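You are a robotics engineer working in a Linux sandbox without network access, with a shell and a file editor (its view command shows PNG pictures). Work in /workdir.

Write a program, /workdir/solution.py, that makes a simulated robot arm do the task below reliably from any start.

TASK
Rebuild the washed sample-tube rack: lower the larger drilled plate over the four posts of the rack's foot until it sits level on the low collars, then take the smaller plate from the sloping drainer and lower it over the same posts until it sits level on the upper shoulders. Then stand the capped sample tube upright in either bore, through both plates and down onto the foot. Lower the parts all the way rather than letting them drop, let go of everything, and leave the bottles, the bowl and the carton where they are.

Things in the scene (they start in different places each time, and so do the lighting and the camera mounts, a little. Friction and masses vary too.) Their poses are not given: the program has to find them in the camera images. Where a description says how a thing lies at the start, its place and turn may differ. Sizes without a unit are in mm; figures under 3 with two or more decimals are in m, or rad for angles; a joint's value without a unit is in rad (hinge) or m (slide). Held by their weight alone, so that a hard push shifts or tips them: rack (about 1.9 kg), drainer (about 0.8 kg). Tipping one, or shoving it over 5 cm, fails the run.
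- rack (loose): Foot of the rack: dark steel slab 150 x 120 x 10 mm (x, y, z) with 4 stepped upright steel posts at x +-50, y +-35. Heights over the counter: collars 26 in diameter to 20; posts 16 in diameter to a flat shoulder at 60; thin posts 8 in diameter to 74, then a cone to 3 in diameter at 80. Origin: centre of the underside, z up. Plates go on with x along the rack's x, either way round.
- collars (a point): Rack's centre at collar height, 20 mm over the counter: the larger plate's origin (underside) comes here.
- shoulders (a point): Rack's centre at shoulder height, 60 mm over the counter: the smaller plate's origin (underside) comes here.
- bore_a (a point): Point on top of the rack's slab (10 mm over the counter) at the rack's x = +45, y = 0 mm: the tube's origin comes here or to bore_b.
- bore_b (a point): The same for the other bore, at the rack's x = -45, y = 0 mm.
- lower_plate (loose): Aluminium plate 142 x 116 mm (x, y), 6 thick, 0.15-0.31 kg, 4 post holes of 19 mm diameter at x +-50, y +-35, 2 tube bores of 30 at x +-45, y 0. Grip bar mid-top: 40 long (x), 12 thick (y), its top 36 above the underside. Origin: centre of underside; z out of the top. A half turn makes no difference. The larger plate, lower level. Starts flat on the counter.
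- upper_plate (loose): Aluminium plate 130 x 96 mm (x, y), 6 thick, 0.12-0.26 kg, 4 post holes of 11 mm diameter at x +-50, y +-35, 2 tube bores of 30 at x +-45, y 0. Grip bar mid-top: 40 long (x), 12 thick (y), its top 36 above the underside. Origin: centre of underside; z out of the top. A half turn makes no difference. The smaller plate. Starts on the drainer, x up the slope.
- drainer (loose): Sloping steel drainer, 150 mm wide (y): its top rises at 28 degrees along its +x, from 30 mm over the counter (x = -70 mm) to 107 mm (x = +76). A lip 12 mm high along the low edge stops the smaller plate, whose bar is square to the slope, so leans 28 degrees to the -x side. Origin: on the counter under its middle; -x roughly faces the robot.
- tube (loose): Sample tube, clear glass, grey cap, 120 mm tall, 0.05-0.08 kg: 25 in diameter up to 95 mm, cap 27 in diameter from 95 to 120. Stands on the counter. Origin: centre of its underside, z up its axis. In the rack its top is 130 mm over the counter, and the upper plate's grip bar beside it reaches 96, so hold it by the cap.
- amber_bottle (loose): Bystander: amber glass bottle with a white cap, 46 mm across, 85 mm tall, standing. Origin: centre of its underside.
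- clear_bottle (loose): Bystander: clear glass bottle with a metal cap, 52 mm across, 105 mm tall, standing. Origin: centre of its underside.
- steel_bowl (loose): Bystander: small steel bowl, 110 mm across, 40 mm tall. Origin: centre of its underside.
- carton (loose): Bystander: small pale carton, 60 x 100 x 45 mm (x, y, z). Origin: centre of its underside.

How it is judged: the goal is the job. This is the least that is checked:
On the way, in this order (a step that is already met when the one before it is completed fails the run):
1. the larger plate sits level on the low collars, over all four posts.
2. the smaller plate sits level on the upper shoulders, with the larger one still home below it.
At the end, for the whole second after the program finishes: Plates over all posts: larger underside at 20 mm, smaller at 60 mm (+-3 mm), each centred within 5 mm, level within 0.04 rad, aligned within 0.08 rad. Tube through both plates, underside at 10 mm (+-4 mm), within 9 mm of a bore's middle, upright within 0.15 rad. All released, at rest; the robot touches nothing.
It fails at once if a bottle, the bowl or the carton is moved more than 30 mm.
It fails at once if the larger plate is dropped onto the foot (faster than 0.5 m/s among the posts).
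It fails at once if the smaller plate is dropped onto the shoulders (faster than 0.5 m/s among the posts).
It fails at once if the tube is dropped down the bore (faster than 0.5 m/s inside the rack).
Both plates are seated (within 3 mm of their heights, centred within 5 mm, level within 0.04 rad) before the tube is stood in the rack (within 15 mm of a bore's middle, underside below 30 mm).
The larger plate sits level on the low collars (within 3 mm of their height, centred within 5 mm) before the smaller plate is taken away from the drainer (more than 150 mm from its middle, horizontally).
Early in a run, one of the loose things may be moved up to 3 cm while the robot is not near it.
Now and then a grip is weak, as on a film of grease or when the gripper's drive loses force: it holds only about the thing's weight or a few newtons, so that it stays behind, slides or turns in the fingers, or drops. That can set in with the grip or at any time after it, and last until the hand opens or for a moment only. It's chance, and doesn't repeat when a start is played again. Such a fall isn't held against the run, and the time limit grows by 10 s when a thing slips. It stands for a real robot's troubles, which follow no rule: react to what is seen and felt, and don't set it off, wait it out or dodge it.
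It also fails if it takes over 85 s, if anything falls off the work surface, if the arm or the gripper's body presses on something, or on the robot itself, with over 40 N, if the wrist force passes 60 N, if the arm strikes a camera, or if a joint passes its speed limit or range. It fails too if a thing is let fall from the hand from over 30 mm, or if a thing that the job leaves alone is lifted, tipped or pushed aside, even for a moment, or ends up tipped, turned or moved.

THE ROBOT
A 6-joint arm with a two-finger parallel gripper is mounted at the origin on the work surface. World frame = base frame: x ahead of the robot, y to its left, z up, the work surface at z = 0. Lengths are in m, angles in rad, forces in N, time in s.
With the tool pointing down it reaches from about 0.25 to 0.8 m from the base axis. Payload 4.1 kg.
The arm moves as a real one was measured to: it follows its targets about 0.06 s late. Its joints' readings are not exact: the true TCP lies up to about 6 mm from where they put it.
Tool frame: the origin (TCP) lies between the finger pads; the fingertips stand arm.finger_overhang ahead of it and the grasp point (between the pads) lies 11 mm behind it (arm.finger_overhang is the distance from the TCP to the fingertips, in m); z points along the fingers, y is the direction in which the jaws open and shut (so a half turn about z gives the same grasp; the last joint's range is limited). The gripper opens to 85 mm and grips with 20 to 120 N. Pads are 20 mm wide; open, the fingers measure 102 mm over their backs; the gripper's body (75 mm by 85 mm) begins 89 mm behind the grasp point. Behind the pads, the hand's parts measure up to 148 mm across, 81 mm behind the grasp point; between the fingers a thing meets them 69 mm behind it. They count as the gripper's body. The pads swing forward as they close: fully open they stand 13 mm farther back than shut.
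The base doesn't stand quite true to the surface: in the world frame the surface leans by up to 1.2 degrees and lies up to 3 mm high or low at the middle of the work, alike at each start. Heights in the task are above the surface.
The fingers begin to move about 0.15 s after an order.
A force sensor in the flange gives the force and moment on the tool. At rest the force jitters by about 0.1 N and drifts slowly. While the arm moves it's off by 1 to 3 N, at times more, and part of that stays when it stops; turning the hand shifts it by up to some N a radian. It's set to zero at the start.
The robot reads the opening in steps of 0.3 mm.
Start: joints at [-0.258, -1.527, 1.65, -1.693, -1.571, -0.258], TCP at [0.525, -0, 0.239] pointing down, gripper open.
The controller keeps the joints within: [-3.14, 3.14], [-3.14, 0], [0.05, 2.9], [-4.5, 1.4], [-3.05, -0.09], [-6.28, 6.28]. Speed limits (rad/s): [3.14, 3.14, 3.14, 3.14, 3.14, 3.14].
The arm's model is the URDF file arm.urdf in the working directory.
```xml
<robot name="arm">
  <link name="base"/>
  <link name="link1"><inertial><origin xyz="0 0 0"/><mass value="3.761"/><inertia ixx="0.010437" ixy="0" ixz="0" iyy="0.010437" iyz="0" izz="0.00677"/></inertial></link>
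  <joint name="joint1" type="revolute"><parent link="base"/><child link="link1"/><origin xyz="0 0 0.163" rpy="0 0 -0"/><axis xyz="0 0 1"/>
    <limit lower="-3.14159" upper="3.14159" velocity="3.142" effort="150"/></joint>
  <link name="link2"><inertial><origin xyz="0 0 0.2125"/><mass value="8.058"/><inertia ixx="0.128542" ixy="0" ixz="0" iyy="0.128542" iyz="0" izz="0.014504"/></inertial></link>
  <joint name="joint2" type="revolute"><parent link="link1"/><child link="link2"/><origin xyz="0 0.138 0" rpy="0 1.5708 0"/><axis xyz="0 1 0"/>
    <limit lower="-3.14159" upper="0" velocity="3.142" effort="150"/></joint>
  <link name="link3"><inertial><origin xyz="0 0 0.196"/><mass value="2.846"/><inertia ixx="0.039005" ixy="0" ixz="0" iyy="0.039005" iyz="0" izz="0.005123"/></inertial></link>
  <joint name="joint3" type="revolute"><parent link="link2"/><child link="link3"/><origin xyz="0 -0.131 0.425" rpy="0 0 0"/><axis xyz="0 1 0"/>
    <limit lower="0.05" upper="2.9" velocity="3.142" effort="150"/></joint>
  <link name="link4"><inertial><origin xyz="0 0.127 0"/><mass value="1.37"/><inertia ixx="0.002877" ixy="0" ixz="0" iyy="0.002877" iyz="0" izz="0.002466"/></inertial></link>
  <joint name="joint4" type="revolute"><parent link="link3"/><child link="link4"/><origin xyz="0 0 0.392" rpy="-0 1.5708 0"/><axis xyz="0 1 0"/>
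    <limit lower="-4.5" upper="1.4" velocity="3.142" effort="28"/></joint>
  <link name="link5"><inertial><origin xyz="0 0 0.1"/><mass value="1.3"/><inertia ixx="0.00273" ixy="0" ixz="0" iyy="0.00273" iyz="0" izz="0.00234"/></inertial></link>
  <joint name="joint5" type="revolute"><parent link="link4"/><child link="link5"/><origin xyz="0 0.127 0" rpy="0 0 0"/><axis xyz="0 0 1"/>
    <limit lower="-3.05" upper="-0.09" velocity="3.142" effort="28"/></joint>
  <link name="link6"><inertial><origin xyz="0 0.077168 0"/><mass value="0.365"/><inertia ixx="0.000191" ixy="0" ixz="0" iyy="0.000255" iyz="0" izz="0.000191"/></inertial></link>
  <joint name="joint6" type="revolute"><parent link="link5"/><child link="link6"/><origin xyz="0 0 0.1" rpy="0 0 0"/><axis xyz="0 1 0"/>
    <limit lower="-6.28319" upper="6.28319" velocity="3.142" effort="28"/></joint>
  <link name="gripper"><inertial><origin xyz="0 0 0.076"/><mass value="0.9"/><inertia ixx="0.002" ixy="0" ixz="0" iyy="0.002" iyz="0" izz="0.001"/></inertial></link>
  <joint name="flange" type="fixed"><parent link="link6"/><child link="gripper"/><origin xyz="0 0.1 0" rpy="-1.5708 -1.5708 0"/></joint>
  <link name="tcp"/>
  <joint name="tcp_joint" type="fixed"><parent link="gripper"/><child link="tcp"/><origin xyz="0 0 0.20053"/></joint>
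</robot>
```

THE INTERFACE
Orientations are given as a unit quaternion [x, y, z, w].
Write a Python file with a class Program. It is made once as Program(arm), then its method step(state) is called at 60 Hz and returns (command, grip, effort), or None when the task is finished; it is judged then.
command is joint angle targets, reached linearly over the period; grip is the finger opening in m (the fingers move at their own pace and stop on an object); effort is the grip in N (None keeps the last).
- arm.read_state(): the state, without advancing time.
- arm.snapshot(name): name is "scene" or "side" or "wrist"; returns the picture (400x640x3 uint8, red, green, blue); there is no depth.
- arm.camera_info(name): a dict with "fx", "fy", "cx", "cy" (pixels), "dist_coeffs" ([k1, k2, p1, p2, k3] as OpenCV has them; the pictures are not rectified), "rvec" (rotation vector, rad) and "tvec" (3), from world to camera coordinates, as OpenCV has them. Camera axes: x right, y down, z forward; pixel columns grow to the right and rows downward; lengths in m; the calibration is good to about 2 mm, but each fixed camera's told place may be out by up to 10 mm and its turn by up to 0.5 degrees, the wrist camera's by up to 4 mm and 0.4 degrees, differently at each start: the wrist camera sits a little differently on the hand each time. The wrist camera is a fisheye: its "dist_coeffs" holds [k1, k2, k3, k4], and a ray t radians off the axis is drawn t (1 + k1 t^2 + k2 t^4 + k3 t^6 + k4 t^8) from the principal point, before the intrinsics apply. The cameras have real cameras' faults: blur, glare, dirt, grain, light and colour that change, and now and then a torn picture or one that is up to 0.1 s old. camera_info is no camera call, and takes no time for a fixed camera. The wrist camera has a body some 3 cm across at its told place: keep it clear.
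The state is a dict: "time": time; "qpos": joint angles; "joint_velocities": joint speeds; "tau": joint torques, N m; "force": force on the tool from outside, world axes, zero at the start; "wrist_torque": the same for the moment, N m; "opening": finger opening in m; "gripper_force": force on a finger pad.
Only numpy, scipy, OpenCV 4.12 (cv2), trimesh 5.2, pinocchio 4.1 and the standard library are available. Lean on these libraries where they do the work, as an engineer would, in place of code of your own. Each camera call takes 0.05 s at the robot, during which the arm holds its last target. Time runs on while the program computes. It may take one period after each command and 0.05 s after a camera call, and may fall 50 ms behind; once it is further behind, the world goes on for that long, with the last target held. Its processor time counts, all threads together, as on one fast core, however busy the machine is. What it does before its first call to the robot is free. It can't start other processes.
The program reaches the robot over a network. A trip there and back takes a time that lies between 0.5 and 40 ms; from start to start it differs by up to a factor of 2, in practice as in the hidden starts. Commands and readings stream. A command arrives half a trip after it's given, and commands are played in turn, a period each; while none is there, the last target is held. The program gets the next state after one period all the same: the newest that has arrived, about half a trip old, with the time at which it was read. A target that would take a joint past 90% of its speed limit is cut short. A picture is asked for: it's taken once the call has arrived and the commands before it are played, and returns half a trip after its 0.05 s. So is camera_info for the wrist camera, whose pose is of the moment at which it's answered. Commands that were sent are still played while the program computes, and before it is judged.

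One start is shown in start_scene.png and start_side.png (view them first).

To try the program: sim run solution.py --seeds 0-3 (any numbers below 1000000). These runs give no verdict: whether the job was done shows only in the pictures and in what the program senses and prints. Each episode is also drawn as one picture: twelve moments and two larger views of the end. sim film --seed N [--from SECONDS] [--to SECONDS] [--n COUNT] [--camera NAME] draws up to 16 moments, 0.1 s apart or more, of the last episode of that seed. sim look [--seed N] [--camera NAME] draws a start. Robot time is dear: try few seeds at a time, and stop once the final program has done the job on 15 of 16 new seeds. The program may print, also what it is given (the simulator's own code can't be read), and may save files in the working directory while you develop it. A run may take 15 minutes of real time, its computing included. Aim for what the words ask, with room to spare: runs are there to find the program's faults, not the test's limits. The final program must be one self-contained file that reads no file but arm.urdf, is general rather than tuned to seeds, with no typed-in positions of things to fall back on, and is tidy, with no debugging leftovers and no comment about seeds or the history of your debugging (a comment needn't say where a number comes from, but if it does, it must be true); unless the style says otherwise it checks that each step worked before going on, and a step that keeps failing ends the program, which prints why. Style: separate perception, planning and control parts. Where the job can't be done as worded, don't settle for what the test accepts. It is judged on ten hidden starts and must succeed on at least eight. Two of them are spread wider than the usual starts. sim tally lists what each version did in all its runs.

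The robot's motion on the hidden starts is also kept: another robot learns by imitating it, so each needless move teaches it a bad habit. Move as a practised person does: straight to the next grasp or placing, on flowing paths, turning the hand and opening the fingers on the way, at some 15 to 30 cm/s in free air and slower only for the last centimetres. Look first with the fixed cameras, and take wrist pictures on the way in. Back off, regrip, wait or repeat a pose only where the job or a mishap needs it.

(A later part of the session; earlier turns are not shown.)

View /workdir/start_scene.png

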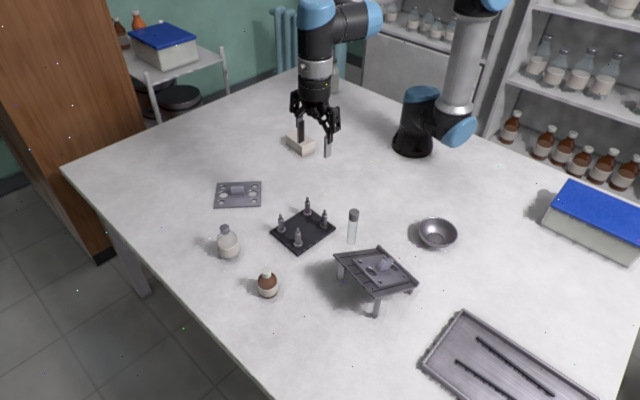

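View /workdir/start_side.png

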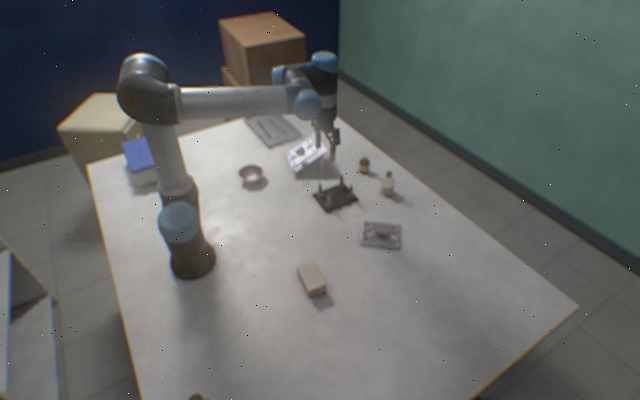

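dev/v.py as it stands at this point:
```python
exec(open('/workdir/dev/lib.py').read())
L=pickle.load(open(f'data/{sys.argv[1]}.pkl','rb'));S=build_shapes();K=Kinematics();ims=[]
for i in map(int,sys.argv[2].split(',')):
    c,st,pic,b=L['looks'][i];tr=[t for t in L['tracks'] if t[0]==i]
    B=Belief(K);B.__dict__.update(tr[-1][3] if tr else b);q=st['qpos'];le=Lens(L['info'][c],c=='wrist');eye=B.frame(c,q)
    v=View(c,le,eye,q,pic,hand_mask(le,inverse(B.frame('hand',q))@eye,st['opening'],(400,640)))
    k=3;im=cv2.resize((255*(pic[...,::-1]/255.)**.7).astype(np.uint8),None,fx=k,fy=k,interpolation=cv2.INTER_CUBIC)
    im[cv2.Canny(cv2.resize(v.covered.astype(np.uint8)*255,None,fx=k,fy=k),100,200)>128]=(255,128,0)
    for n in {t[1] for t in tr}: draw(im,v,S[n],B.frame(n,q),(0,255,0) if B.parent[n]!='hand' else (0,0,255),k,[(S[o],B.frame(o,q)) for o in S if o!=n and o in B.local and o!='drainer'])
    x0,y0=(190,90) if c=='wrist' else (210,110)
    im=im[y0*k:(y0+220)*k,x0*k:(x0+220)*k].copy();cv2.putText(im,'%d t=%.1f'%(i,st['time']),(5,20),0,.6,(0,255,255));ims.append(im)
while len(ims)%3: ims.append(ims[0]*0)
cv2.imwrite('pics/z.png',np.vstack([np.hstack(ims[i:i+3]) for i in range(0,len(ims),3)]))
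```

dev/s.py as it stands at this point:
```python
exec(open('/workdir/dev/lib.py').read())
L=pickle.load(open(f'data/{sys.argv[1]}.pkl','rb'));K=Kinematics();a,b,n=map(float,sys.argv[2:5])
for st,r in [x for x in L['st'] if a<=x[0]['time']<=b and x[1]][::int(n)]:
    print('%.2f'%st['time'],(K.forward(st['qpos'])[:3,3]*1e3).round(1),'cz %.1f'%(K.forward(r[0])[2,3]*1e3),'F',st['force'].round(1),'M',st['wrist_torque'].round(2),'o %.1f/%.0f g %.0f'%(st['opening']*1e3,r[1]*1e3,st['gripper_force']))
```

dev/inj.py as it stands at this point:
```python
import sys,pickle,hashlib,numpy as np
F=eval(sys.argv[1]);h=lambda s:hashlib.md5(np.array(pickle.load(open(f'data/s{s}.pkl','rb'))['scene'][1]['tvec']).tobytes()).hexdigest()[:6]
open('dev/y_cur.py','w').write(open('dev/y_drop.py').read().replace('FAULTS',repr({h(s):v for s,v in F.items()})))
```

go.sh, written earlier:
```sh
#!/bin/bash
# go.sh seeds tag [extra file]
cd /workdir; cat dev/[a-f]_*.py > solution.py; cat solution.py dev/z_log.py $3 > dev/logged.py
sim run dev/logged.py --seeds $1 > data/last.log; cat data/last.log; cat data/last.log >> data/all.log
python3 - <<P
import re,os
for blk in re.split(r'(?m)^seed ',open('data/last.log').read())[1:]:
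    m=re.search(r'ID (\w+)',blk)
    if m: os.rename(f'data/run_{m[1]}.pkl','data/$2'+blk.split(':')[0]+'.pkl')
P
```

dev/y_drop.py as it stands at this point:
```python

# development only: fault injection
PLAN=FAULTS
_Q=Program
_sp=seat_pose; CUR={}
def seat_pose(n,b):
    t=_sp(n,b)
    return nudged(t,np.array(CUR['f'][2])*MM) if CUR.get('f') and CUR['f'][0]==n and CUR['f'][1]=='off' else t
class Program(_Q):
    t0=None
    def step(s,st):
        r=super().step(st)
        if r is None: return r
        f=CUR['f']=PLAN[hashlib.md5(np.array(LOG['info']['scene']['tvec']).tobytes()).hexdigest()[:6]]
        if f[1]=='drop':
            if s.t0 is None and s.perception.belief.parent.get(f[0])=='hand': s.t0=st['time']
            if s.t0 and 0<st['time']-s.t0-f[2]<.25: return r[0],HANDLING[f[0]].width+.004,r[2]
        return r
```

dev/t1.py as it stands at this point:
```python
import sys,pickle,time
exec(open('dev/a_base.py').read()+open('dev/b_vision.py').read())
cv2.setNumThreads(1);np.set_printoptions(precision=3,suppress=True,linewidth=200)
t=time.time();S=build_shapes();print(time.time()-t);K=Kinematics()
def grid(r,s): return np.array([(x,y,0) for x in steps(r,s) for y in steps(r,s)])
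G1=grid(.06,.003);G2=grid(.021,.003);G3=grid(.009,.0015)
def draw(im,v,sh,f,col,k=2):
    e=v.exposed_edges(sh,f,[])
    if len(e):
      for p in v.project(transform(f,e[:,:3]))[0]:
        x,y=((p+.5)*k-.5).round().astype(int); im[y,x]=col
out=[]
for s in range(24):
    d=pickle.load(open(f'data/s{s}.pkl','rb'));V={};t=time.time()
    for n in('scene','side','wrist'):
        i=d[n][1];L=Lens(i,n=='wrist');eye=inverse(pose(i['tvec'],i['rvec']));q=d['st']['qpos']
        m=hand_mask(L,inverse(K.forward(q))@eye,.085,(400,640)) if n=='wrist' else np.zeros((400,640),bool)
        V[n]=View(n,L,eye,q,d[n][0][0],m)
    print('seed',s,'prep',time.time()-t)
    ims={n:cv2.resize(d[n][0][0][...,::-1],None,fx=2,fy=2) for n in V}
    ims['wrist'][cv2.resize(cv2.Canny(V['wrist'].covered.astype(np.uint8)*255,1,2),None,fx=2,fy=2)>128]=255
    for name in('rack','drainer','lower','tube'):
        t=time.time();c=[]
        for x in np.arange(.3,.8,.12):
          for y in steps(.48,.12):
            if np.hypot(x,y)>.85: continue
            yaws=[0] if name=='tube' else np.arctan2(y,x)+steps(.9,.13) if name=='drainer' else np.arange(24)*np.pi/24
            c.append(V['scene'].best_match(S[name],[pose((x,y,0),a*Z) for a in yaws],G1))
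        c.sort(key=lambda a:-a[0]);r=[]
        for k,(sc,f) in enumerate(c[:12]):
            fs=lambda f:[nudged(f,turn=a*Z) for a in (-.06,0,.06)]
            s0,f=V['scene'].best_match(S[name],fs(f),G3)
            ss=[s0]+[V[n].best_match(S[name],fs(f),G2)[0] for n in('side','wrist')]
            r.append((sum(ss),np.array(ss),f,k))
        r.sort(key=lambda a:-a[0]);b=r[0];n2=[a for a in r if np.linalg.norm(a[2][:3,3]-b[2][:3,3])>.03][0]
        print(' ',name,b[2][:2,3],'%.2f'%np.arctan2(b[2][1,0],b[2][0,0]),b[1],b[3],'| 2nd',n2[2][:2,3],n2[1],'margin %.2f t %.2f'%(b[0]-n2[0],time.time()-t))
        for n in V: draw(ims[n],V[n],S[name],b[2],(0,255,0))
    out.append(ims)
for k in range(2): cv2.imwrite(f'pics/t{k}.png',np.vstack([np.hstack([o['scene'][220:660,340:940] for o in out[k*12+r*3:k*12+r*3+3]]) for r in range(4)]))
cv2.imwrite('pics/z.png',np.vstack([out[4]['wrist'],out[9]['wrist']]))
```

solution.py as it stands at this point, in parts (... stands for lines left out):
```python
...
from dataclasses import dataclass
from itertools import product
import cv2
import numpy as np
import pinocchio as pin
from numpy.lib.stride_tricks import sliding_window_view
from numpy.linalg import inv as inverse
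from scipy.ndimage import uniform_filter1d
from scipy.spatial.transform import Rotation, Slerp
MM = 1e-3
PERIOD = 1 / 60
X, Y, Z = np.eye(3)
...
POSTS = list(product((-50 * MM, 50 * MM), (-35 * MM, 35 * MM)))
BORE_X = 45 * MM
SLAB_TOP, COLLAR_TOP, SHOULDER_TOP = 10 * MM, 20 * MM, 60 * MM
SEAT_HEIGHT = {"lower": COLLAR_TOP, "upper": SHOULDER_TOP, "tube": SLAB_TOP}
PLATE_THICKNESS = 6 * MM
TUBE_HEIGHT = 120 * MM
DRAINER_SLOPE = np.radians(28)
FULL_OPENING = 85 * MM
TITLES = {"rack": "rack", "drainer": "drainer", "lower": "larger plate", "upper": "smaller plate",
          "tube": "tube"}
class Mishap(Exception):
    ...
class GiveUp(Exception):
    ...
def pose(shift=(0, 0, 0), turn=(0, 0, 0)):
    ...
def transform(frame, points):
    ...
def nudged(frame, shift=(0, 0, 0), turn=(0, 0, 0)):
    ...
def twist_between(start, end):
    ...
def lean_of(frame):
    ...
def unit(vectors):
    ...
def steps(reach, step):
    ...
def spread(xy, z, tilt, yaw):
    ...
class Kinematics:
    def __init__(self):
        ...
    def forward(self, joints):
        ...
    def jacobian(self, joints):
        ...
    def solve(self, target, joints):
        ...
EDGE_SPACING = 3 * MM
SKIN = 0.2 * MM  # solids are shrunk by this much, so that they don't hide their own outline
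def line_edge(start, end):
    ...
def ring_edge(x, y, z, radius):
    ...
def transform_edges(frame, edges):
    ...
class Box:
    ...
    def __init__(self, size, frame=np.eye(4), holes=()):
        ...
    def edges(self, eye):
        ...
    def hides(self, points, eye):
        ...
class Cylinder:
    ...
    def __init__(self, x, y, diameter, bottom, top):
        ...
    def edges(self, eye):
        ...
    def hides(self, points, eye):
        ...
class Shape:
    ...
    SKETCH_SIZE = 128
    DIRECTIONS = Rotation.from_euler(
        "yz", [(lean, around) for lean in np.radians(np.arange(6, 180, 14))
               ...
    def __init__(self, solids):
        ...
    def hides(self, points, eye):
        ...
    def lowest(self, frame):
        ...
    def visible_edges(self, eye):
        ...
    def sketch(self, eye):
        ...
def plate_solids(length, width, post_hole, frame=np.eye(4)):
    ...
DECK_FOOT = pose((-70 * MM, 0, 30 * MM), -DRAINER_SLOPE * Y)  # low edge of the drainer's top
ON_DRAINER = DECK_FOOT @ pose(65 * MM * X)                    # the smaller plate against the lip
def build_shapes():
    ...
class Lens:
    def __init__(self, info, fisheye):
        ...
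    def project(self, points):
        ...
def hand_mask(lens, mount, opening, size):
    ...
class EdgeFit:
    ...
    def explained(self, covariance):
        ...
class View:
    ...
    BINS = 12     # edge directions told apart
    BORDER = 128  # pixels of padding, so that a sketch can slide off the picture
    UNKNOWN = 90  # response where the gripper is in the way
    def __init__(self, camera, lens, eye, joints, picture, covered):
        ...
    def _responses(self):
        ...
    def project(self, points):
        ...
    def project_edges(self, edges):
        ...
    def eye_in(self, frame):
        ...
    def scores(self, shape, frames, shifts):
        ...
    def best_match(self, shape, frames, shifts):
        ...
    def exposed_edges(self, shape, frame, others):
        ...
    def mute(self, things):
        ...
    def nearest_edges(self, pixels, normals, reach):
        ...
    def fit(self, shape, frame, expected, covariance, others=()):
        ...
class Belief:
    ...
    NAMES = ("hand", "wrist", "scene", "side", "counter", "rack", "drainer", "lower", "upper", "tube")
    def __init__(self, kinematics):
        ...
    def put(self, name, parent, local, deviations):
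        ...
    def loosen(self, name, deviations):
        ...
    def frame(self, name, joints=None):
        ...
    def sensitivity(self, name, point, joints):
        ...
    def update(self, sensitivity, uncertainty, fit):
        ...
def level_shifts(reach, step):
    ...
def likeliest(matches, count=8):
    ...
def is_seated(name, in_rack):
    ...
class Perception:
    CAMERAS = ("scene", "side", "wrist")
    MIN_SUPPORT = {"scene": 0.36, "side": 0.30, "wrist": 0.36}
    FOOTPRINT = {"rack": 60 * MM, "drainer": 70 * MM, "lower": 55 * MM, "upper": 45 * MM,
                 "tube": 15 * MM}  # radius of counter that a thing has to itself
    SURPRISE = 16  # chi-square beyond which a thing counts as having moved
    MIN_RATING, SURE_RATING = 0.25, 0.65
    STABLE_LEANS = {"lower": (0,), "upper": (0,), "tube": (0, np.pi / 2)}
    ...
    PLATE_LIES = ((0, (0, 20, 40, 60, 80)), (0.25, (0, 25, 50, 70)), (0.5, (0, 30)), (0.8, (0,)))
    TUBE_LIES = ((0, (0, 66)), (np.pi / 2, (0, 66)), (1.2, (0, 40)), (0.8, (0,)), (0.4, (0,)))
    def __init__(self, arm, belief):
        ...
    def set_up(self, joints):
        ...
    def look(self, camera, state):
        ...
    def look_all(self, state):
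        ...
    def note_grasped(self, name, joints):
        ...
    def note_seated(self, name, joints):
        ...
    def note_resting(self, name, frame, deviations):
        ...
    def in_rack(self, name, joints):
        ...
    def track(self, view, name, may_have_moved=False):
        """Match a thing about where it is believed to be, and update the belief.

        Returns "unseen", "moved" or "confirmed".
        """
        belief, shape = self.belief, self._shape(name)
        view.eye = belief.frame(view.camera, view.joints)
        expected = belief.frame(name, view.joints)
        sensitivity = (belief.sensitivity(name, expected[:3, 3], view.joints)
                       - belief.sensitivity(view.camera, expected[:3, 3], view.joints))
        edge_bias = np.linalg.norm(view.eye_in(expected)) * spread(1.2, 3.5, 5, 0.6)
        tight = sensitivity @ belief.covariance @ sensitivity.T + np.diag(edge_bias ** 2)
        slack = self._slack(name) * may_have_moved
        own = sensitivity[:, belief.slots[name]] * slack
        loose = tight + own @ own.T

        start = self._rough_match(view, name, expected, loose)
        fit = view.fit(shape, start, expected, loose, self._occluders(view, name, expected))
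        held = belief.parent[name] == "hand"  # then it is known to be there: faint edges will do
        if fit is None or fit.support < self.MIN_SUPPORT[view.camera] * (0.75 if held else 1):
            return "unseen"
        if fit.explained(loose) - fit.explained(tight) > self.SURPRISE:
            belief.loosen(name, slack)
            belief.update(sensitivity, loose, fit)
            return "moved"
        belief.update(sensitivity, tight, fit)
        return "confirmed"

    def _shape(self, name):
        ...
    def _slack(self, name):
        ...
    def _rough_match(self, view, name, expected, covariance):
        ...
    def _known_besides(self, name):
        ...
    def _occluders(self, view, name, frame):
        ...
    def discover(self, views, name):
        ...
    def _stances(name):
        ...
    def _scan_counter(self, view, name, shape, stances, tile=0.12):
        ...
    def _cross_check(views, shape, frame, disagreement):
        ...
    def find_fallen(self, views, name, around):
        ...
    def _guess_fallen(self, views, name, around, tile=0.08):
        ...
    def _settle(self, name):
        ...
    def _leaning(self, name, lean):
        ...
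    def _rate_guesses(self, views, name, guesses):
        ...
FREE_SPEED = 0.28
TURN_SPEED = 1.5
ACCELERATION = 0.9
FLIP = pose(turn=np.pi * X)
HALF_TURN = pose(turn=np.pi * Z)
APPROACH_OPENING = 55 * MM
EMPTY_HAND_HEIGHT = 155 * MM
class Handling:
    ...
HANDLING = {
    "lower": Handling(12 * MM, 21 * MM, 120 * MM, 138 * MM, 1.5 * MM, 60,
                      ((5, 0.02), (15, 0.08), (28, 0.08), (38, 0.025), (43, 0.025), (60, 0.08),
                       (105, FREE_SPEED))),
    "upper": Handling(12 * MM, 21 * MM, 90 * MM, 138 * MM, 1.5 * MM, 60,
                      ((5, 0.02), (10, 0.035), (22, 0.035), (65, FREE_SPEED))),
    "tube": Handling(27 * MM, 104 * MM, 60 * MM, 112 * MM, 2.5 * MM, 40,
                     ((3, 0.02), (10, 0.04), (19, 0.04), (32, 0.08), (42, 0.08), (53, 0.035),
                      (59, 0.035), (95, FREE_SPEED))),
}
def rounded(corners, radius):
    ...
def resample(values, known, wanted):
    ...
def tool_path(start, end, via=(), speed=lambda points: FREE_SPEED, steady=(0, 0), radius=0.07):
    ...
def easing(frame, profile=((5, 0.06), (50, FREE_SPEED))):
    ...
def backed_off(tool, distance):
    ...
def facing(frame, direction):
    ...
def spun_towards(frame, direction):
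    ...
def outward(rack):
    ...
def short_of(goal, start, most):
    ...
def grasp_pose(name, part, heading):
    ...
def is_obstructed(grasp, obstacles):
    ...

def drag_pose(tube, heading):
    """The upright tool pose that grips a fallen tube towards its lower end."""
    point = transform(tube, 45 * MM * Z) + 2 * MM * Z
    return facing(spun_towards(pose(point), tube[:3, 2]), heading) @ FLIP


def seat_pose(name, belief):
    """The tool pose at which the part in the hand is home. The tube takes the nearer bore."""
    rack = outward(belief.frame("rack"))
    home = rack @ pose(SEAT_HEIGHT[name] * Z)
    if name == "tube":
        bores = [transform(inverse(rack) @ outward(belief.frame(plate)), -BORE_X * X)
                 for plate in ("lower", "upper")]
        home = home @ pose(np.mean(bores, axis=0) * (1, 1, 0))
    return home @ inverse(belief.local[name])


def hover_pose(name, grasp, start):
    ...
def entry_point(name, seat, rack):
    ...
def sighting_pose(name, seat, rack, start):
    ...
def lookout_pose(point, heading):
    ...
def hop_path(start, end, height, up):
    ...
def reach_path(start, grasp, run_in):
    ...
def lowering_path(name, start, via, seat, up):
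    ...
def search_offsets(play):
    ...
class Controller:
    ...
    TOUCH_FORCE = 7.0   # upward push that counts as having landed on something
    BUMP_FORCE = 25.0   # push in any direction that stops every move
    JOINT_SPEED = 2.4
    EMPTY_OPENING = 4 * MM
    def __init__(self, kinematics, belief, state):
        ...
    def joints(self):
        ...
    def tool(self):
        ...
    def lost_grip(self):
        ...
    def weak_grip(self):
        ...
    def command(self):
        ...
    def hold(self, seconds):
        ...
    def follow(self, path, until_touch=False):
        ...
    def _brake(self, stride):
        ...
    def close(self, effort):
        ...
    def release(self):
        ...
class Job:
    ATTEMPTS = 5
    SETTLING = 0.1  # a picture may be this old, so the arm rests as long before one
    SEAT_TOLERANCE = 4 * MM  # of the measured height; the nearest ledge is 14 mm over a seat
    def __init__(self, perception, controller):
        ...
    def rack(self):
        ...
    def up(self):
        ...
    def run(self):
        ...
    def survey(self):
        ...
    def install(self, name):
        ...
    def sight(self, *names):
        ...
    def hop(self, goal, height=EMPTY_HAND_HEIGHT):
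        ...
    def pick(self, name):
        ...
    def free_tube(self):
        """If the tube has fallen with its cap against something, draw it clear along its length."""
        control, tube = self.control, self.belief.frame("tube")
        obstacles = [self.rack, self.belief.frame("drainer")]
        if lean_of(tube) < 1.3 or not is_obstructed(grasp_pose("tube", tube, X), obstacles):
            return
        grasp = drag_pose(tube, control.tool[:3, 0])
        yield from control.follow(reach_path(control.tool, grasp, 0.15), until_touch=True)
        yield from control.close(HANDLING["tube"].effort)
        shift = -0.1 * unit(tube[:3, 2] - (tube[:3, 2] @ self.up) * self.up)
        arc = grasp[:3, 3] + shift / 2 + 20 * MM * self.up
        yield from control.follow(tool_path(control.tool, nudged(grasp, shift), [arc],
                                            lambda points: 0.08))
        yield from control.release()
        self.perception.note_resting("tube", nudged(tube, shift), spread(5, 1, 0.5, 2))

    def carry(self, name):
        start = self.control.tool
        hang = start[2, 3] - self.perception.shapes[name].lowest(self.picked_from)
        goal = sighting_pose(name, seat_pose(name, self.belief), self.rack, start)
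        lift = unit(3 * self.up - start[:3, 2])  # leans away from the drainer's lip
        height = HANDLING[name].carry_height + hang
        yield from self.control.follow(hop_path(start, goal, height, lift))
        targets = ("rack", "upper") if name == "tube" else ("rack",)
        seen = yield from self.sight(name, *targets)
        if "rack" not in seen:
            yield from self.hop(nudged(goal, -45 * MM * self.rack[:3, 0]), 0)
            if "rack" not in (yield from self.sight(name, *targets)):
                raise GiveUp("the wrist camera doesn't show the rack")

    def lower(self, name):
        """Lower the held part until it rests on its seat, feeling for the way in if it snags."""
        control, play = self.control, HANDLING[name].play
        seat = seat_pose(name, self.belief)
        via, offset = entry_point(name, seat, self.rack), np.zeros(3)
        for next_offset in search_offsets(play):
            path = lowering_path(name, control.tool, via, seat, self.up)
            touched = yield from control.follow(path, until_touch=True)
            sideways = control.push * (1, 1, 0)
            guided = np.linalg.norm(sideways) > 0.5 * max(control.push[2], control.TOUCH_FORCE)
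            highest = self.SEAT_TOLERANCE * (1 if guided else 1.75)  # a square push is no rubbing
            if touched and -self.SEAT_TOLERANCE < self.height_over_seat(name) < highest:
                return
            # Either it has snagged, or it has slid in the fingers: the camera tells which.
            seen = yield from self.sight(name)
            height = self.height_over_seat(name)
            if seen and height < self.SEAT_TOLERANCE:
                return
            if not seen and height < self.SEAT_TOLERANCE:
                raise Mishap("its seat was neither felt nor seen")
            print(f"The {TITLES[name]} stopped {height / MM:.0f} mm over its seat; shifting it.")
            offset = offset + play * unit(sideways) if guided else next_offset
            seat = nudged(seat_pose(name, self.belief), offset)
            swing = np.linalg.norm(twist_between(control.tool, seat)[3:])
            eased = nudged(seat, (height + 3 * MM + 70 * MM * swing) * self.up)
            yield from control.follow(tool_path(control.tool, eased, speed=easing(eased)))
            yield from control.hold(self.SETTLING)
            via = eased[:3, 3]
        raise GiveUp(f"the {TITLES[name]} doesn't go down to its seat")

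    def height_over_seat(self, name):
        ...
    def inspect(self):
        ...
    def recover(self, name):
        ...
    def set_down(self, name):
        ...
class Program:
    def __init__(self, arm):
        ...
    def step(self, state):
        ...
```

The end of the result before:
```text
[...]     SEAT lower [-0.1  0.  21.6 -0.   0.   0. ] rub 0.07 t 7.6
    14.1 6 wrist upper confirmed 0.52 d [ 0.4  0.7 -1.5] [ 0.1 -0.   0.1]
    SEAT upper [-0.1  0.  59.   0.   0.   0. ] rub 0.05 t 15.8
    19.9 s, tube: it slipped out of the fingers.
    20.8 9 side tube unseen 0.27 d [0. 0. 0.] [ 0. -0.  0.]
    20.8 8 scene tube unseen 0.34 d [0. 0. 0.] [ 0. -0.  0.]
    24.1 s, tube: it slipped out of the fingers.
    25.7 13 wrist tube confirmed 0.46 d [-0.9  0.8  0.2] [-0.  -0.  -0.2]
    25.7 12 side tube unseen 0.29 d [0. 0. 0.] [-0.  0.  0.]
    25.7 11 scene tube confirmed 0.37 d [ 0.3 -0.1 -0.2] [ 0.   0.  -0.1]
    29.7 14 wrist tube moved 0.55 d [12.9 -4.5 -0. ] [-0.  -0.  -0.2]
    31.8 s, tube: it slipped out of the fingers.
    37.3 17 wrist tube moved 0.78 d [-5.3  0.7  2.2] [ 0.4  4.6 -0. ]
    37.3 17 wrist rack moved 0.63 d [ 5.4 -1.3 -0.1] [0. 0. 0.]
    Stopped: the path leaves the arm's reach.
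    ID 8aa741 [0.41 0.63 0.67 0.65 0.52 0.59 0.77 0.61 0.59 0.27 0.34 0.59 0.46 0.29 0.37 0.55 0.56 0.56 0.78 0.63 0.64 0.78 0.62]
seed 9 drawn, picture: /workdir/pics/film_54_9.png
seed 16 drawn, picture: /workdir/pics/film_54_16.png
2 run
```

```bash
cd /workdir; python3 dev/v.py F16 3,10,13,14,16,17; python3 - <<'E'
import cv2,numpy as np
r=lambda i:cv2.resize(i,(1700,i.shape[0]*1700//i.shape[1]),interpolation=cv2.INTER_AREA)
cv2.imwrite('pics/z.png',np.vstack([r(np.hstack([cv2.imread(f'pics/film_54_{s}.png')[450:] for s in(9,16)])),r(cv2.imread('pics/z.png'))]))
import pickle
for t in('F9','F16'): print(pickle.load(open(f'data/{t}.pkl','rb'))['st'][-1][0]['qpos'])
E
python3 dev/s.py F16 22.9 24.1 5; echo; python3 dev/s.py F16 30.7 31.8 5
```

View /workdir/pics/z.png

```text
[-0.121608 -0.62982   0.516144 -0.703536 -1.760856 -0.177576]
[-0.137088 -0.652116  0.452352 -0.58476  -1.61598   6.243996]
22.91 [496.2  33.4  89.5] cz 67.9 F [-0.9  0.   0.7] M [-0.01  0.1  -0.03] o 54.9/55 g 0
22.99 [496.1  33.4  66.8] cz 48.9 F [-2.  -0.3  0.5] M [ 0.    0.09 -0.03] o 54.9/55 g 0
23.07 [495.9  33.5  48. ] cz 35.6 F [-1.4 -0.3 -1.4] M [-0.    0.06 -0.03] o 54.9/55 g 0
23.16 [495.8  33.5  34.9] cz 26.8 F [-1.7  0.2 -0.2] M [ 0.01  0.08 -0.03] o 54.9/55 g 0
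23.24 [495.9  33.5  26.2] cz 20.8 F [-1.7 -0.5  0.1] M [-0.01  0.08 -0.02] o 54.9/55 g 0
23.32 [496.1  33.5  20.4] cz 19.6 F [-0.5  2.6 10. ] M [ 0.53 -0.08 -0.01] o 54.9/0 g 5
23.41 [495.8  33.5  18.9] cz 19.6 F [-1.1 -0.8  0.6] M [-0.02  0.07 -0.01] o 54.9/0 g 0
23.49 [496.1  33.5  19.5] cz 19.6 F [-1.4 -0.4  0.4] M [-0.02  0.07 -0.01] o 54.3/0 g 0
23.57 [496.1  33.5  19.6] cz 19.6 F [-1.2 -0.6  0.4] M [-0.02  0.08 -0.  ] o 42.8/0 g 0
23.66 [496.1  33.5  19.6] cz 19.6 F [-1.2 -0.5  0.7] M [-0.02  0.07 -0.01] o 30.4/0 g 0
23.74 [496.1  33.5  19.6] cz 19.6 F [-1.3 -0.4  0.4] M [-0.02  0.06 -0.01] o 17.8/0 g 0
23.82 [496.1  33.5  19.6] cz 19.6 F [-1.2 -0.3  0.8] M [-0.01  0.08 -0.01] o 5.4/0 g 0
23.91 [496.1  33.5  19.6] cz 19.6 F [-1.  -0.1  0.5] M [-0.02  0.07 -0.  ] o 0.0/0 g 0
23.99 [496.1  33.5  19.6] cz 19.6 F [-1.7 -0.4  0.5] M [-0.02  0.07 -0.01] o 0.0/0 g 0
24.07 [496.1  33.5  19.6] cz 19.6 F [-1.4 -0.3  0.6] M [-0.02  0.07 -0.01] o 0.0/55 g 0

30.71 [539.5 -61.7  22.5] cz 19.7 F [-0.3  7.4  0.8] M [-0.02 -1.13 -0.06] o 54.9/55 g 0
30.79 [536.8 -60.7  19.7] cz 18.9 F [-0.9  7.7  0.3] M [-0.03 -1.11 -0.04] o 54.9/55 g 0
30.88 [536.1 -60.5  18.9] cz 18.9 F [-0.1  7.3  1.1] M [-0.03 -1.12 -0.04] o 54.9/0 g 0
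30.96 [536.2 -60.5  18.9] cz 18.9 F [-0.2  7.4  1.3] M [-0.03 -1.12 -0.05] o 54.9/0 g 0
31.04 [536.2 -60.5  18.9] cz 18.9 F [-0.2  7.6  1.2] M [-0.03 -1.12 -0.05] o 47.9/0 g 0
31.12 [536.2 -60.5  18.9] cz 18.9 F [-0.2  7.6  1.2] M [-0.03 -1.13 -0.04] o 35.2/0 g 0
31.21 [536.2 -60.5  19. ] cz 18.9 F [1.1 7.1 5.9] M [ 0.25 -0.32 -0.04] o 23.4/0 g 33
31.29 [536.1 -60.5  19.1] cz 19.0 F [-0.4  7.6  4.4] M [ 0.22 -0.4  -0.04] o 22.6/0 g 42
31.38 [536.1 -60.5  19.2] cz 20.4 F [-0.8  7.8  3.2] M [ 0.16 -0.59 -0.06] o 22.6/0 g 42
31.46 [536.2 -60.5  21.1] cz 25.0 F [-1.7  8.5  6.6] M [ 0.57  0.49 -0.07] o 23.4/0 g 26
31.54 [537.3 -60.8  25.4] cz 31.7 F [-0.2  8.4 -0.2] M [-0.03 -1.11 -0.05] o 25.6/0 g 0
31.62 [538.6 -61.2  32.2] cz 41.7 F [-0.8  8.3  1.4] M [ 0.05 -0.86 -0.04] o 15.9/0 g 1
31.71 [540.5 -61.9  42.4] cz 53.3 F [-0.8  8.6 -0.7] M [-0.05 -1.16 -0.05] o 0.3/0 g 0
31.79 [542.8 -62.6  53.4] cz 56.9 F [0.2 7.8 1.9] M [ 0.03 -1.01 -0.05] o 0.0/0 g 0
```

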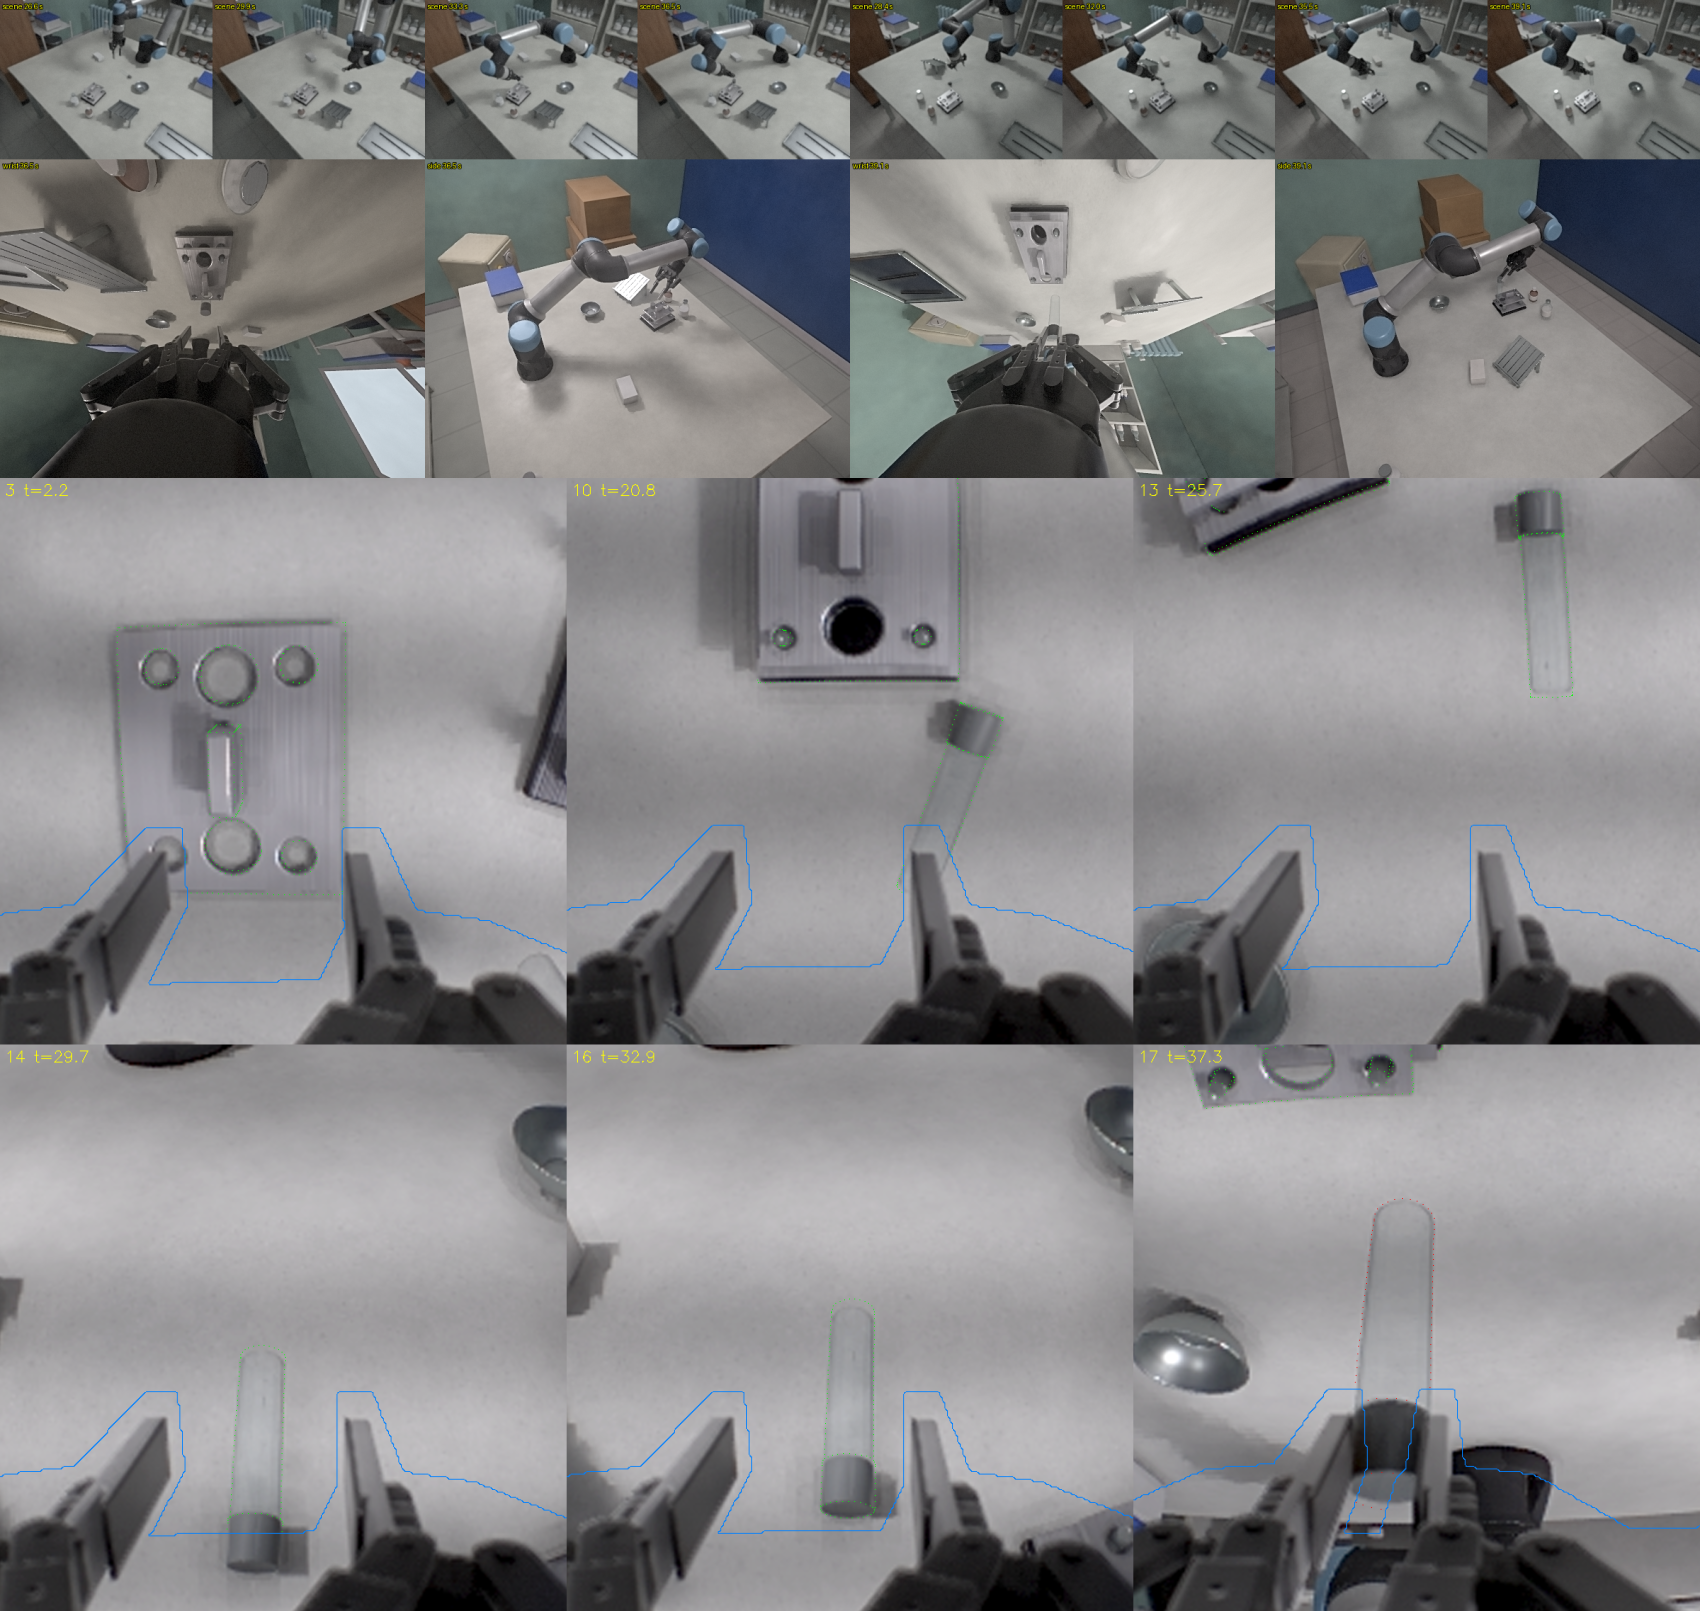

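```bash
cd /workdir; python3 - <<'E'
exec(open('dev/ed.py').read())
ed('d_plan.py','def seat_pose(name, belief):','def seat_pose(name, belief, tool):','''axis=0) * (1, 1, 0))
''','''axis=0) * (1, 1, 0))
        if lean_of(FLIP @ belief.local[name]) > 0.35:  # a leaning hand reaches best from the side
            home = facing(home @ pose(turn=np.pi / 2 * Z), tool[:3, 0])
''')
p='dev/f_job.py';s=open(p).read()
s=s.replace('seat_pose(name, self.belief), self.rack','seat_pose(name, self.belief, start), self.rack').replace('seat_pose(name, self.belief)','seat_pose(name, self.belief, control.tool)');open(p,'w').write(s)
ed('f_job.py','''        grasp = drag_pose(''','''        if not (yield from self.sight("tube")):
            raise Mishap("it has rolled on")
        tube = self.belief.frame("tube")
        grasp = drag_pose(''')
ed('c_belief.py','''        held = belief.parent[name] == "hand"  # then it is known to be there: faint edges will do
''','''        # Faint edges will do for a part that is felt to be there, and for the larger plate,
        # which can be just as bright as the counter.
        faint = belief.parent[name] == "hand" or name == "lower"
''','(0.75 if held else 1)','(0.85 if faint else 1)')
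ed('y_drop.py','def seat_pose(n,b):\n    t=_sp(n,b)','def seat_pose(n,*b):\n    t=_sp(n,*b)')
E
dev/go.sh 9,16 G dev/y_cur.py | grep -v confirmed; awk 'length>101' solution.py; wc -l solution.py; sed -n '/^# The job/,$p' solution.py
```

```text
seed 9: ran (5.67 s, 0.61 s of it while the program computed)
  peaks : {'wrist_N': 4.35, 'joint_speed': 0.2}
    2.7 3 wrist lower moved 0.67 d [-14.2  20.    0.5] [-0.1 -0.1  0.1]
    Traceback (most recent call last):
      File "/workdir/dev/logged.py", line 1386, in step
        try: r=super().step(st)
               ~~~~~~~~~~~~^^^^
      File "/workdir/dev/logged.py", line 1348, in step
        return next(self.commands, None)
      File "/workdir/dev/logged.py", line 1149, in run
        yield from self.install(name)
      File "/workdir/dev/logged.py", line 1174, in install
        yield from self.carry(name)
      File "/workdir/dev/logged.py", line 1249, in carry
        goal = sighting_pose(name, seat_pose(name, self.belief, start), self.rack, start)
                                   ~~~~~~~~~^^^^^^^^^^^^^^^^^^^^^^^^^^
    TypeError: seat_pose() takes 2 positional arguments but 3 were given
    
    ID fb627e [0.67 0.68]
seed 16: ran (5.21 s, 0.56 s of it while the program computed)
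  peaks : {'wrist_N': 5.39, 'joint_speed': 0.19}
    Traceback (most recent call last):
      File "/workdir/dev/logged.py", line 1386, in step
        try: r=super().step(st)
               ~~~~~~~~~~~~^^^^
      File "/workdir/dev/logged.py", line 1348, in step
        return next(self.commands, None)
      File "/workdir/dev/logged.py", line 1149, in run
        yield from self.install(name)
      File "/workdir/dev/logged.py", line 1174, in install
        yield from self.carry(name)
      File "/workdir/dev/logged.py", line 1249, in carry
        goal = sighting_pose(name, seat_pose(name, self.belief, start), self.rack, start)
                                   ~~~~~~~~~^^^^^^^^^^^^^^^^^^^^^^^^^^
    TypeError: seat_pose() takes 2 positional arguments but 3 were given
    
    ID 8aa741 [0.47]
seed 9 drawn, picture: /workdir/pics/film_56_9.png
seed 16 drawn, picture: /workdir/pics/film_56_16.png
2 run
        """Wipe out the edges that these (shape, frame)s explain, so that nothing else claims them."""
    NAMES = ("hand", "wrist", "scene", "side", "counter", "rack", "drainer", "lower", "upper", "tube")
    """Whether the fingers would cross the bulk of the rack or the drainer on their way to a grasp."""
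1348 solution.py
# The job
# ======================================================================================

class Job:
    ATTEMPTS = 5
    SETTLING = 0.1  # a picture may be this old, so the arm rests as long before one
    SEAT_TOLERANCE = 4 * MM  # of the measured height; the nearest ledge is 14 mm over a seat

    def __init__(self, perception, controller):
        self.perception, self.belief, self.control = perception, perception.belief, controller
        self.picked_from = None

    @property
    def rack(self):
        return outward(self.belief.frame("rack"))

    @property
    def up(self):
        return self.belief.frame("counter")[:3, 2]

    def run(self):
        try:
            yield from self.survey()
            for name in ("lower", "upper", "tube"):
                yield from self.install(name)
            print("Done: both plates are seated and the tube stands in the rack.")
        except GiveUp as reason:
            print(f"Stopped: {reason}.")

    def survey(self):
        self.perception.set_up(self.control.joints)
        missing = ["rack", "drainer", "lower", "tube"]
        for _ in range(self.ATTEMPTS):
            views = self.perception.look_all(self.control.state)
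            while missing and self.perception.discover(views, missing[0]):
                missing.pop(0)
            if not missing:
                return
            yield from self.control.hold(self.SETTLING)
        raise GiveUp(f"no camera shows the {TITLES[missing[0]]}")

    def install(self, name):
        """Bring one part to its seat, starting over from wherever it lies after a mishap."""
        self.picked_from = None
        for attempt in range(self.ATTEMPTS):
            try:
                if attempt > 0 and (yield from self.recover(name)):
                    return
                yield from self.pick(name)
                yield from self.carry(name)
                yield from self.lower(name)
                self.perception.note_seated(name, self.control.joints)
                yield from self.control.release()
                if name == "tube":
                    yield from self.inspect()
                return
            except Mishap as mishap:
                print(f"{self.control.state['time']:.1f} s, {TITLES[name]}: {mishap}.")
        raise GiveUp(f"the {TITLES[name]} is not seated after {self.ATTEMPTS} attempts")

    def sight(self, *names):
        """Measure things with the wrist camera, again if one surprises. Returns the ones seen."""
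        yield from self.control.hold(self.SETTLING)
        outcomes = dict.fromkeys(names)
        for _ in range(3):
            doubtful = [name for name in names if outcomes[name] != "confirmed"]
            if doubtful:
                view = self.perception.look("wrist", self.control.state)
                for name in doubtful:
                    outcomes[name] = self.perception.track(view, name, may_have_moved=True)
                yield self.control.command()
        return [name for name in names if outcomes[name] != "unseen"]

    def hop(self, goal, height=EMPTY_HAND_HEIGHT):
        yield from self.control.follow(hop_path(self.control.tool, goal, height, self.up))

    def pick(self, name):
        control = self.control
        control.grip = APPROACH_OPENING
        if name == "tube":
            yield from self.free_tube()
        grasp = grasp_pose(name, self.belief.frame(name), (self.rack + control.tool)[:3, 0])
        hover = hover_pose(name, grasp, control.tool)
        nearby = np.linalg.norm((grasp - control.tool)[:2, 3]) < 40 * MM
        yield from self.hop(hover, 0 if nearby else EMPTY_HAND_HEIGHT)
        if not (yield from self.sight(name)):
            raise Mishap("it is not where it was expected")
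        grasp = grasp_pose(name, self.belief.frame(name), grasp[:3, 0])
        path = reach_path(control.tool, grasp, 0.75 * HANDLING[name].hover)
        if (yield from control.follow(path, until_touch=True)):
            if np.linalg.norm((grasp - control.tool)[:3, 3]) > 5 * MM:
                raise Mishap("the fingers landed on something")
        yield from control.close(HANDLING[name].effort)
        if control.weak_grip and not control.lost_grip:
            print(f"The grip on the {TITLES[name]} feels weak; gripping again.")
            yield from control.release()
            yield from control.close(HANDLING[name].effort)
        if control.lost_grip or control.state["opening"] > HANDLING[name].width + 3 * MM:
            raise Mishap("the fingers didn't close on it")
        self.picked_from = self.belief.frame(name)
        self.perception.note_grasped(name, control.joints)

    def free_tube(self):
        """If the tube has fallen with its cap against something, draw it clear along its length."""
        control, tube = self.control, self.belief.frame("tube")
        obstacles = [self.rack, self.belief.frame("drainer")]
        if lean_of(tube) < 1.3 or not is_obstructed(grasp_pose("tube", tube, X), obstacles):
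            return
        if not (yield from self.sight("tube")):
            raise Mishap("it has rolled on")
        tube = self.belief.frame("tube")
        grasp = drag_pose(tube, control.tool[:3, 0])
        yield from control.follow(reach_path(control.tool, grasp, 0.15), until_touch=True)
        yield from control.close(HANDLING["tube"].effort)
        shift = -0.1 * unit(tube[:3, 2] - (tube[:3, 2] @ self.up) * self.up)
        arc = grasp[:3, 3] + shift / 2 + 20 * MM * self.up
        yield from control.follow(tool_path(control.tool, nudged(grasp, shift), [arc],
                                            lambda points: 0.08))
        yield from control.release()
        self.perception.note_resting("tube", nudged(tube, shift), spread(5, 1, 0.5, 2))

    def carry(self, name):
        start = self.control.tool
        hang = start[2, 3] - self.perception.shapes[name].lowest(self.picked_from)
        goal = sighting_pose(name, seat_pose(name, self.belief, start), self.rack, start)
        lift = unit(3 * self.up - start[:3, 2])  # leans away from the drainer's lip
        height = HANDLING[name].carry_height + hang
        yield from self.control.follow(hop_path(start, goal, height, lift))
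        targets = ("rack", "upper") if name == "tube" else ("rack",)
        seen = yield from self.sight(name, *targets)
        if "rack" not in seen:
            yield from self.hop(nudged(goal, -45 * MM * self.rack[:3, 0]), 0)
            if "rack" not in (yield from self.sight(name, *targets)):
                raise GiveUp("the wrist camera doesn't show the rack")

    def lower(self, name):
        """Lower the held part until it rests on its seat, feeling for the way in if it snags."""
        control, play = self.control, HANDLING[name].play
        seat = seat_pose(name, self.belief, control.tool)
        via, offset = entry_point(name, seat, self.rack), np.zeros(3)
        for next_offset in search_offsets(play):
            path = lowering_path(name, control.tool, via, seat, self.up)
            touched = yield from control.follow(path, until_touch=True)
            sideways = control.push * (1, 1, 0)
            guided = np.linalg.norm(sideways) > 0.5 * max(control.push[2], control.TOUCH_FORCE)
            highest = self.SEAT_TOLERANCE * (1 if guided else 1.75)  # a square push is no rubbing
            if touched and -self.SEAT_TOLERANCE < self.height_over_seat(name) < highest:
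                return
            # Either it has snagged, or it has slid in the fingers: the camera tells which.
            seen = yield from self.sight(name)
            height = self.height_over_seat(name)
            if seen and height < self.SEAT_TOLERANCE:
                return
            if not seen and height < self.SEAT_TOLERANCE:
                raise Mishap("its seat was neither felt nor seen")
            print(f"The {TITLES[name]} stopped {height / MM:.0f} mm over its seat; shifting it.")
            offset = offset + play * unit(sideways) if guided else next_offset
            seat = nudged(seat_pose(name, self.belief, control.tool), offset)
            swing = np.linalg.norm(twist_between(control.tool, seat)[3:])
            eased = nudged(seat, (height + 3 * MM + 70 * MM * swing) * self.up)
            yield from control.follow(tool_path(control.tool, eased, speed=easing(eased)))
            yield from control.hold(self.SETTLING)
            via = eased[:3, 3]
        raise GiveUp(f"the {TITLES[name]} doesn't go down to its seat")

    def height_over_seat(self, name):
        return self.perception.in_rack(name, self.control.joints)[2, 3] - SEAT_HEIGHT[name]

    def inspect(self):
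        """Lift the hand clear of the finished rack and see that the tube has stayed in it."""
        start = self.control.tool
        end = nudged(start, 60 * MM * self.up)
        yield from self.control.follow(tool_path(start, end, speed=easing(start)))
        seen = yield from self.sight("tube")
        if not (seen and is_seated("tube", self.perception.in_rack("tube", self.control.joints))):
            raise Mishap("it is not seen standing in the bore")

    def recover(self, name):
        """Empty the hand and find the part again. True if it turns out to be on its seat."""
        control, perception = self.control, self.perception
        if self.belief.parent[name] == "hand" and control.grip == 0 and not control.lost_grip:
            yield from self.set_down(name)
        last_seen = self.belief.frame(name, control.joints)
        origin, self.picked_from = self.picked_from, None
        stayed_behind = origin is not None and np.all(
            np.abs(last_seen - origin)[:3, 3] < np.array([25, 25, 95]) * MM)
        perception.note_resting(name, origin if stayed_behind else last_seen, spread(3, 1, 0.3, 2))
        yield from control.release()
        if stayed_behind:
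            return False
        heading = unit(control.tool[:3, 0] * (1, 1, 0))
        for setback in (0, 0.12):  # the second look covers what the gripper hid in the first
            place = last_seen[:3, 3] - setback * heading
            yield from self.hop(lookout_pose(place, heading))
            yield from control.hold(self.SETTLING)
            views = perception.look_all(control.state)
            if perception.find_fallen(views, name, place):
                seated = is_seated(name, perception.in_rack(name, control.joints))
                if seated:
                    perception.note_seated(name, control.joints)
                return seated
        raise GiveUp(f"the {TITLES[name]} can't be found in a pose that can be gripped")

    def set_down(self, name):
        """Lower the held part onto whatever is under it."""
        start = self.control.tool
        gap = self.perception.shapes[name].lowest(self.belief.frame(name, self.control.joints))
        end = nudged(start, -(gap + 10 * MM) * self.up)
        yield from self.control.follow(tool_path(start, end, speed=lambda points: 0.03), True)


class Program:
    def __init__(self, arm):
        cv2.setNumThreads(1)
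        self.kinematics = Kinematics()
        self.perception = Perception(arm, Belief(self.kinematics))
        self.controller = self.commands = None

    def step(self, state):
        if self.controller is None:
            self.controller = Controller(self.kinematics, self.perception.belief, state)
            self.commands = Job(self.perception, self.controller).run()
        self.controller.state = state
        return next(self.commands, None)
```

```bash
cd /workdir; python3 - <<'E'
exec(open('dev/ed.py').read())
ed('f_job.py','self.lower(name)','self.lower_onto_seat(name)','def lower(self','def lower_onto_seat(self','''            if seen and height < self.SEAT_TOLERANCE:
                return
            if not seen and height < self.SEAT_TOLERANCE:
                raise''','''            if height < self.SEAT_TOLERANCE:
                if seen:
                    return
                raise''','''            highest = self.SEAT_TOLERANCE * (1 if guided else 1.75)  # a square push is no rubbing
''','''            # A push from the side may be mere rubbing; one from straight below is a real stop.
            highest = self.SEAT_TOLERANCE * (1 if guided else 1.75)
''','''    def pick(self, name):
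''','''    def pick(self, name):
        """Go to the part, measure it on the way in, and grip it."""
''','''    def carry(self, name):
''','''    def carry(self, name):
        """Bring the part to the rack, and measure both in one picture."""
''','''    def survey(self):
''','''    def survey(self):
        """Find the things before the arm moves."""
''')
ed('b_vision.py','Wipe out the edges that these (shape, frame)s explain, so that nothing else claims them.','Wipe out the edges that these (shape, frame)s explain, so nothing else claims them.')
ed('c_belief.py','''NAMES = ("hand", "wrist", "scene", "side", "counter", "rack", "drainer", "lower", "upper", "tube")''','''NAMES = ("hand", "wrist", "scene", "side", "counter", *TITLES)''')
ed('d_plan.py','Whether the fingers would cross the bulk of the rack or the drainer on their way to a grasp.','Whether the fingers would run into the rack or the drainer on their way to a grasp.')
E
python3 dev/inj.py "{9:('tube','drop',.5),16:('tube','drop',.42)}"; dev/go.sh 9,16 G dev/y_cur.py | grep -v confirmed
```

```text
seed 9: ran (42.73 s, 2.98 s of it while the program computed)
  peaks : {'wrist_N': 10.2, 'joint_speed': 0.67}
    2.7 3 wrist lower moved 0.67 d [-14.2  20.    0.5] [-0.1 -0.1  0.1]
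    5.0 s, larger plate: it slipped out of the fingers.
    8.2 s, larger plate: it slipped out of the fingers.
    SEAT lower [-0.1  0.  20.7  0.   0.  -0. ] rub 0.04 t 15.2
    SEAT upper [-0.1 -0.1 62.  -0.   0.  -0. ] rub 0.17 t 22.1
    26.1 s, tube: it slipped out of the fingers.
    30.3 14 wrist tube unseen 0.32 d [0. 0. 0.] [-0. -0.  0.]
    30.4 15 wrist tube unseen 0.32 d [0. 0. 0.] [-0. -0.  0.]
    30.4 16 wrist tube unseen 0.32 d [0. 0. 0.] [-0. -0.  0.]
    30.5 s, tube: it is not where it was expected.
    31.8 19 wrist rack moved 0.61 d [ 4.2  5.4 -0.1] [0.  0.  0.4]
    38.1 21 wrist tube moved 0.76 d [-1.6 10.2  1. ] [ 6.1  0.9 -0. ]
    38.1 21 wrist rack moved 0.50 d [-0.1 -5.5  0.9] [ 0.  -0.1 -0.2]
    SEAT tube [-44.7   0.1  12.5  -0.    0.  -90. ] rub 0.12 t 40.3
    Done: both plates are seated and the tube stands in the rack.
    ID fb627e [0.67 0.68 0.65 0.64 0.67 0.7  0.64 0.58 0.52 0.82 0.66 0.54 0.42 0.42 0.32 0.32 0.32 0.61 0.54 0.47 0.49 0.57 0.76 0.5  0.55 0.77 0.5  0.63]
seed 16: ran (26.88 s, 0.57 s of it while the program computed)
  peaks : {'wrist_N': 10.41, 'joint_speed': 0.36}
    SEAT lower [-0.2  0.  21.8 -0.   0.   0. ] rub 0.07 t 7.7
    SEAT upper [-0.1 -0.  59.6 -0.   0.  -0. ] rub 0.05 t 15.9
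    19.4 s, tube: it slipped out of the fingers.
    SEAT tube [-45.2  -0.3  10.1   0.   -0.    0. ] rub 0.08 t 24.4
    Done: both plates are seated and the tube stands in the rack.
    ID 8aa741 [0.48 0.61 0.69 0.66 0.52 0.58 0.79 0.74 0.82 0.59 0.63 0.51]
seed 9 drawn, picture: /workdir/pics/film_58_9.png
seed 16 drawn, picture: /workdir/pics/film_58_16.png
2 run
```

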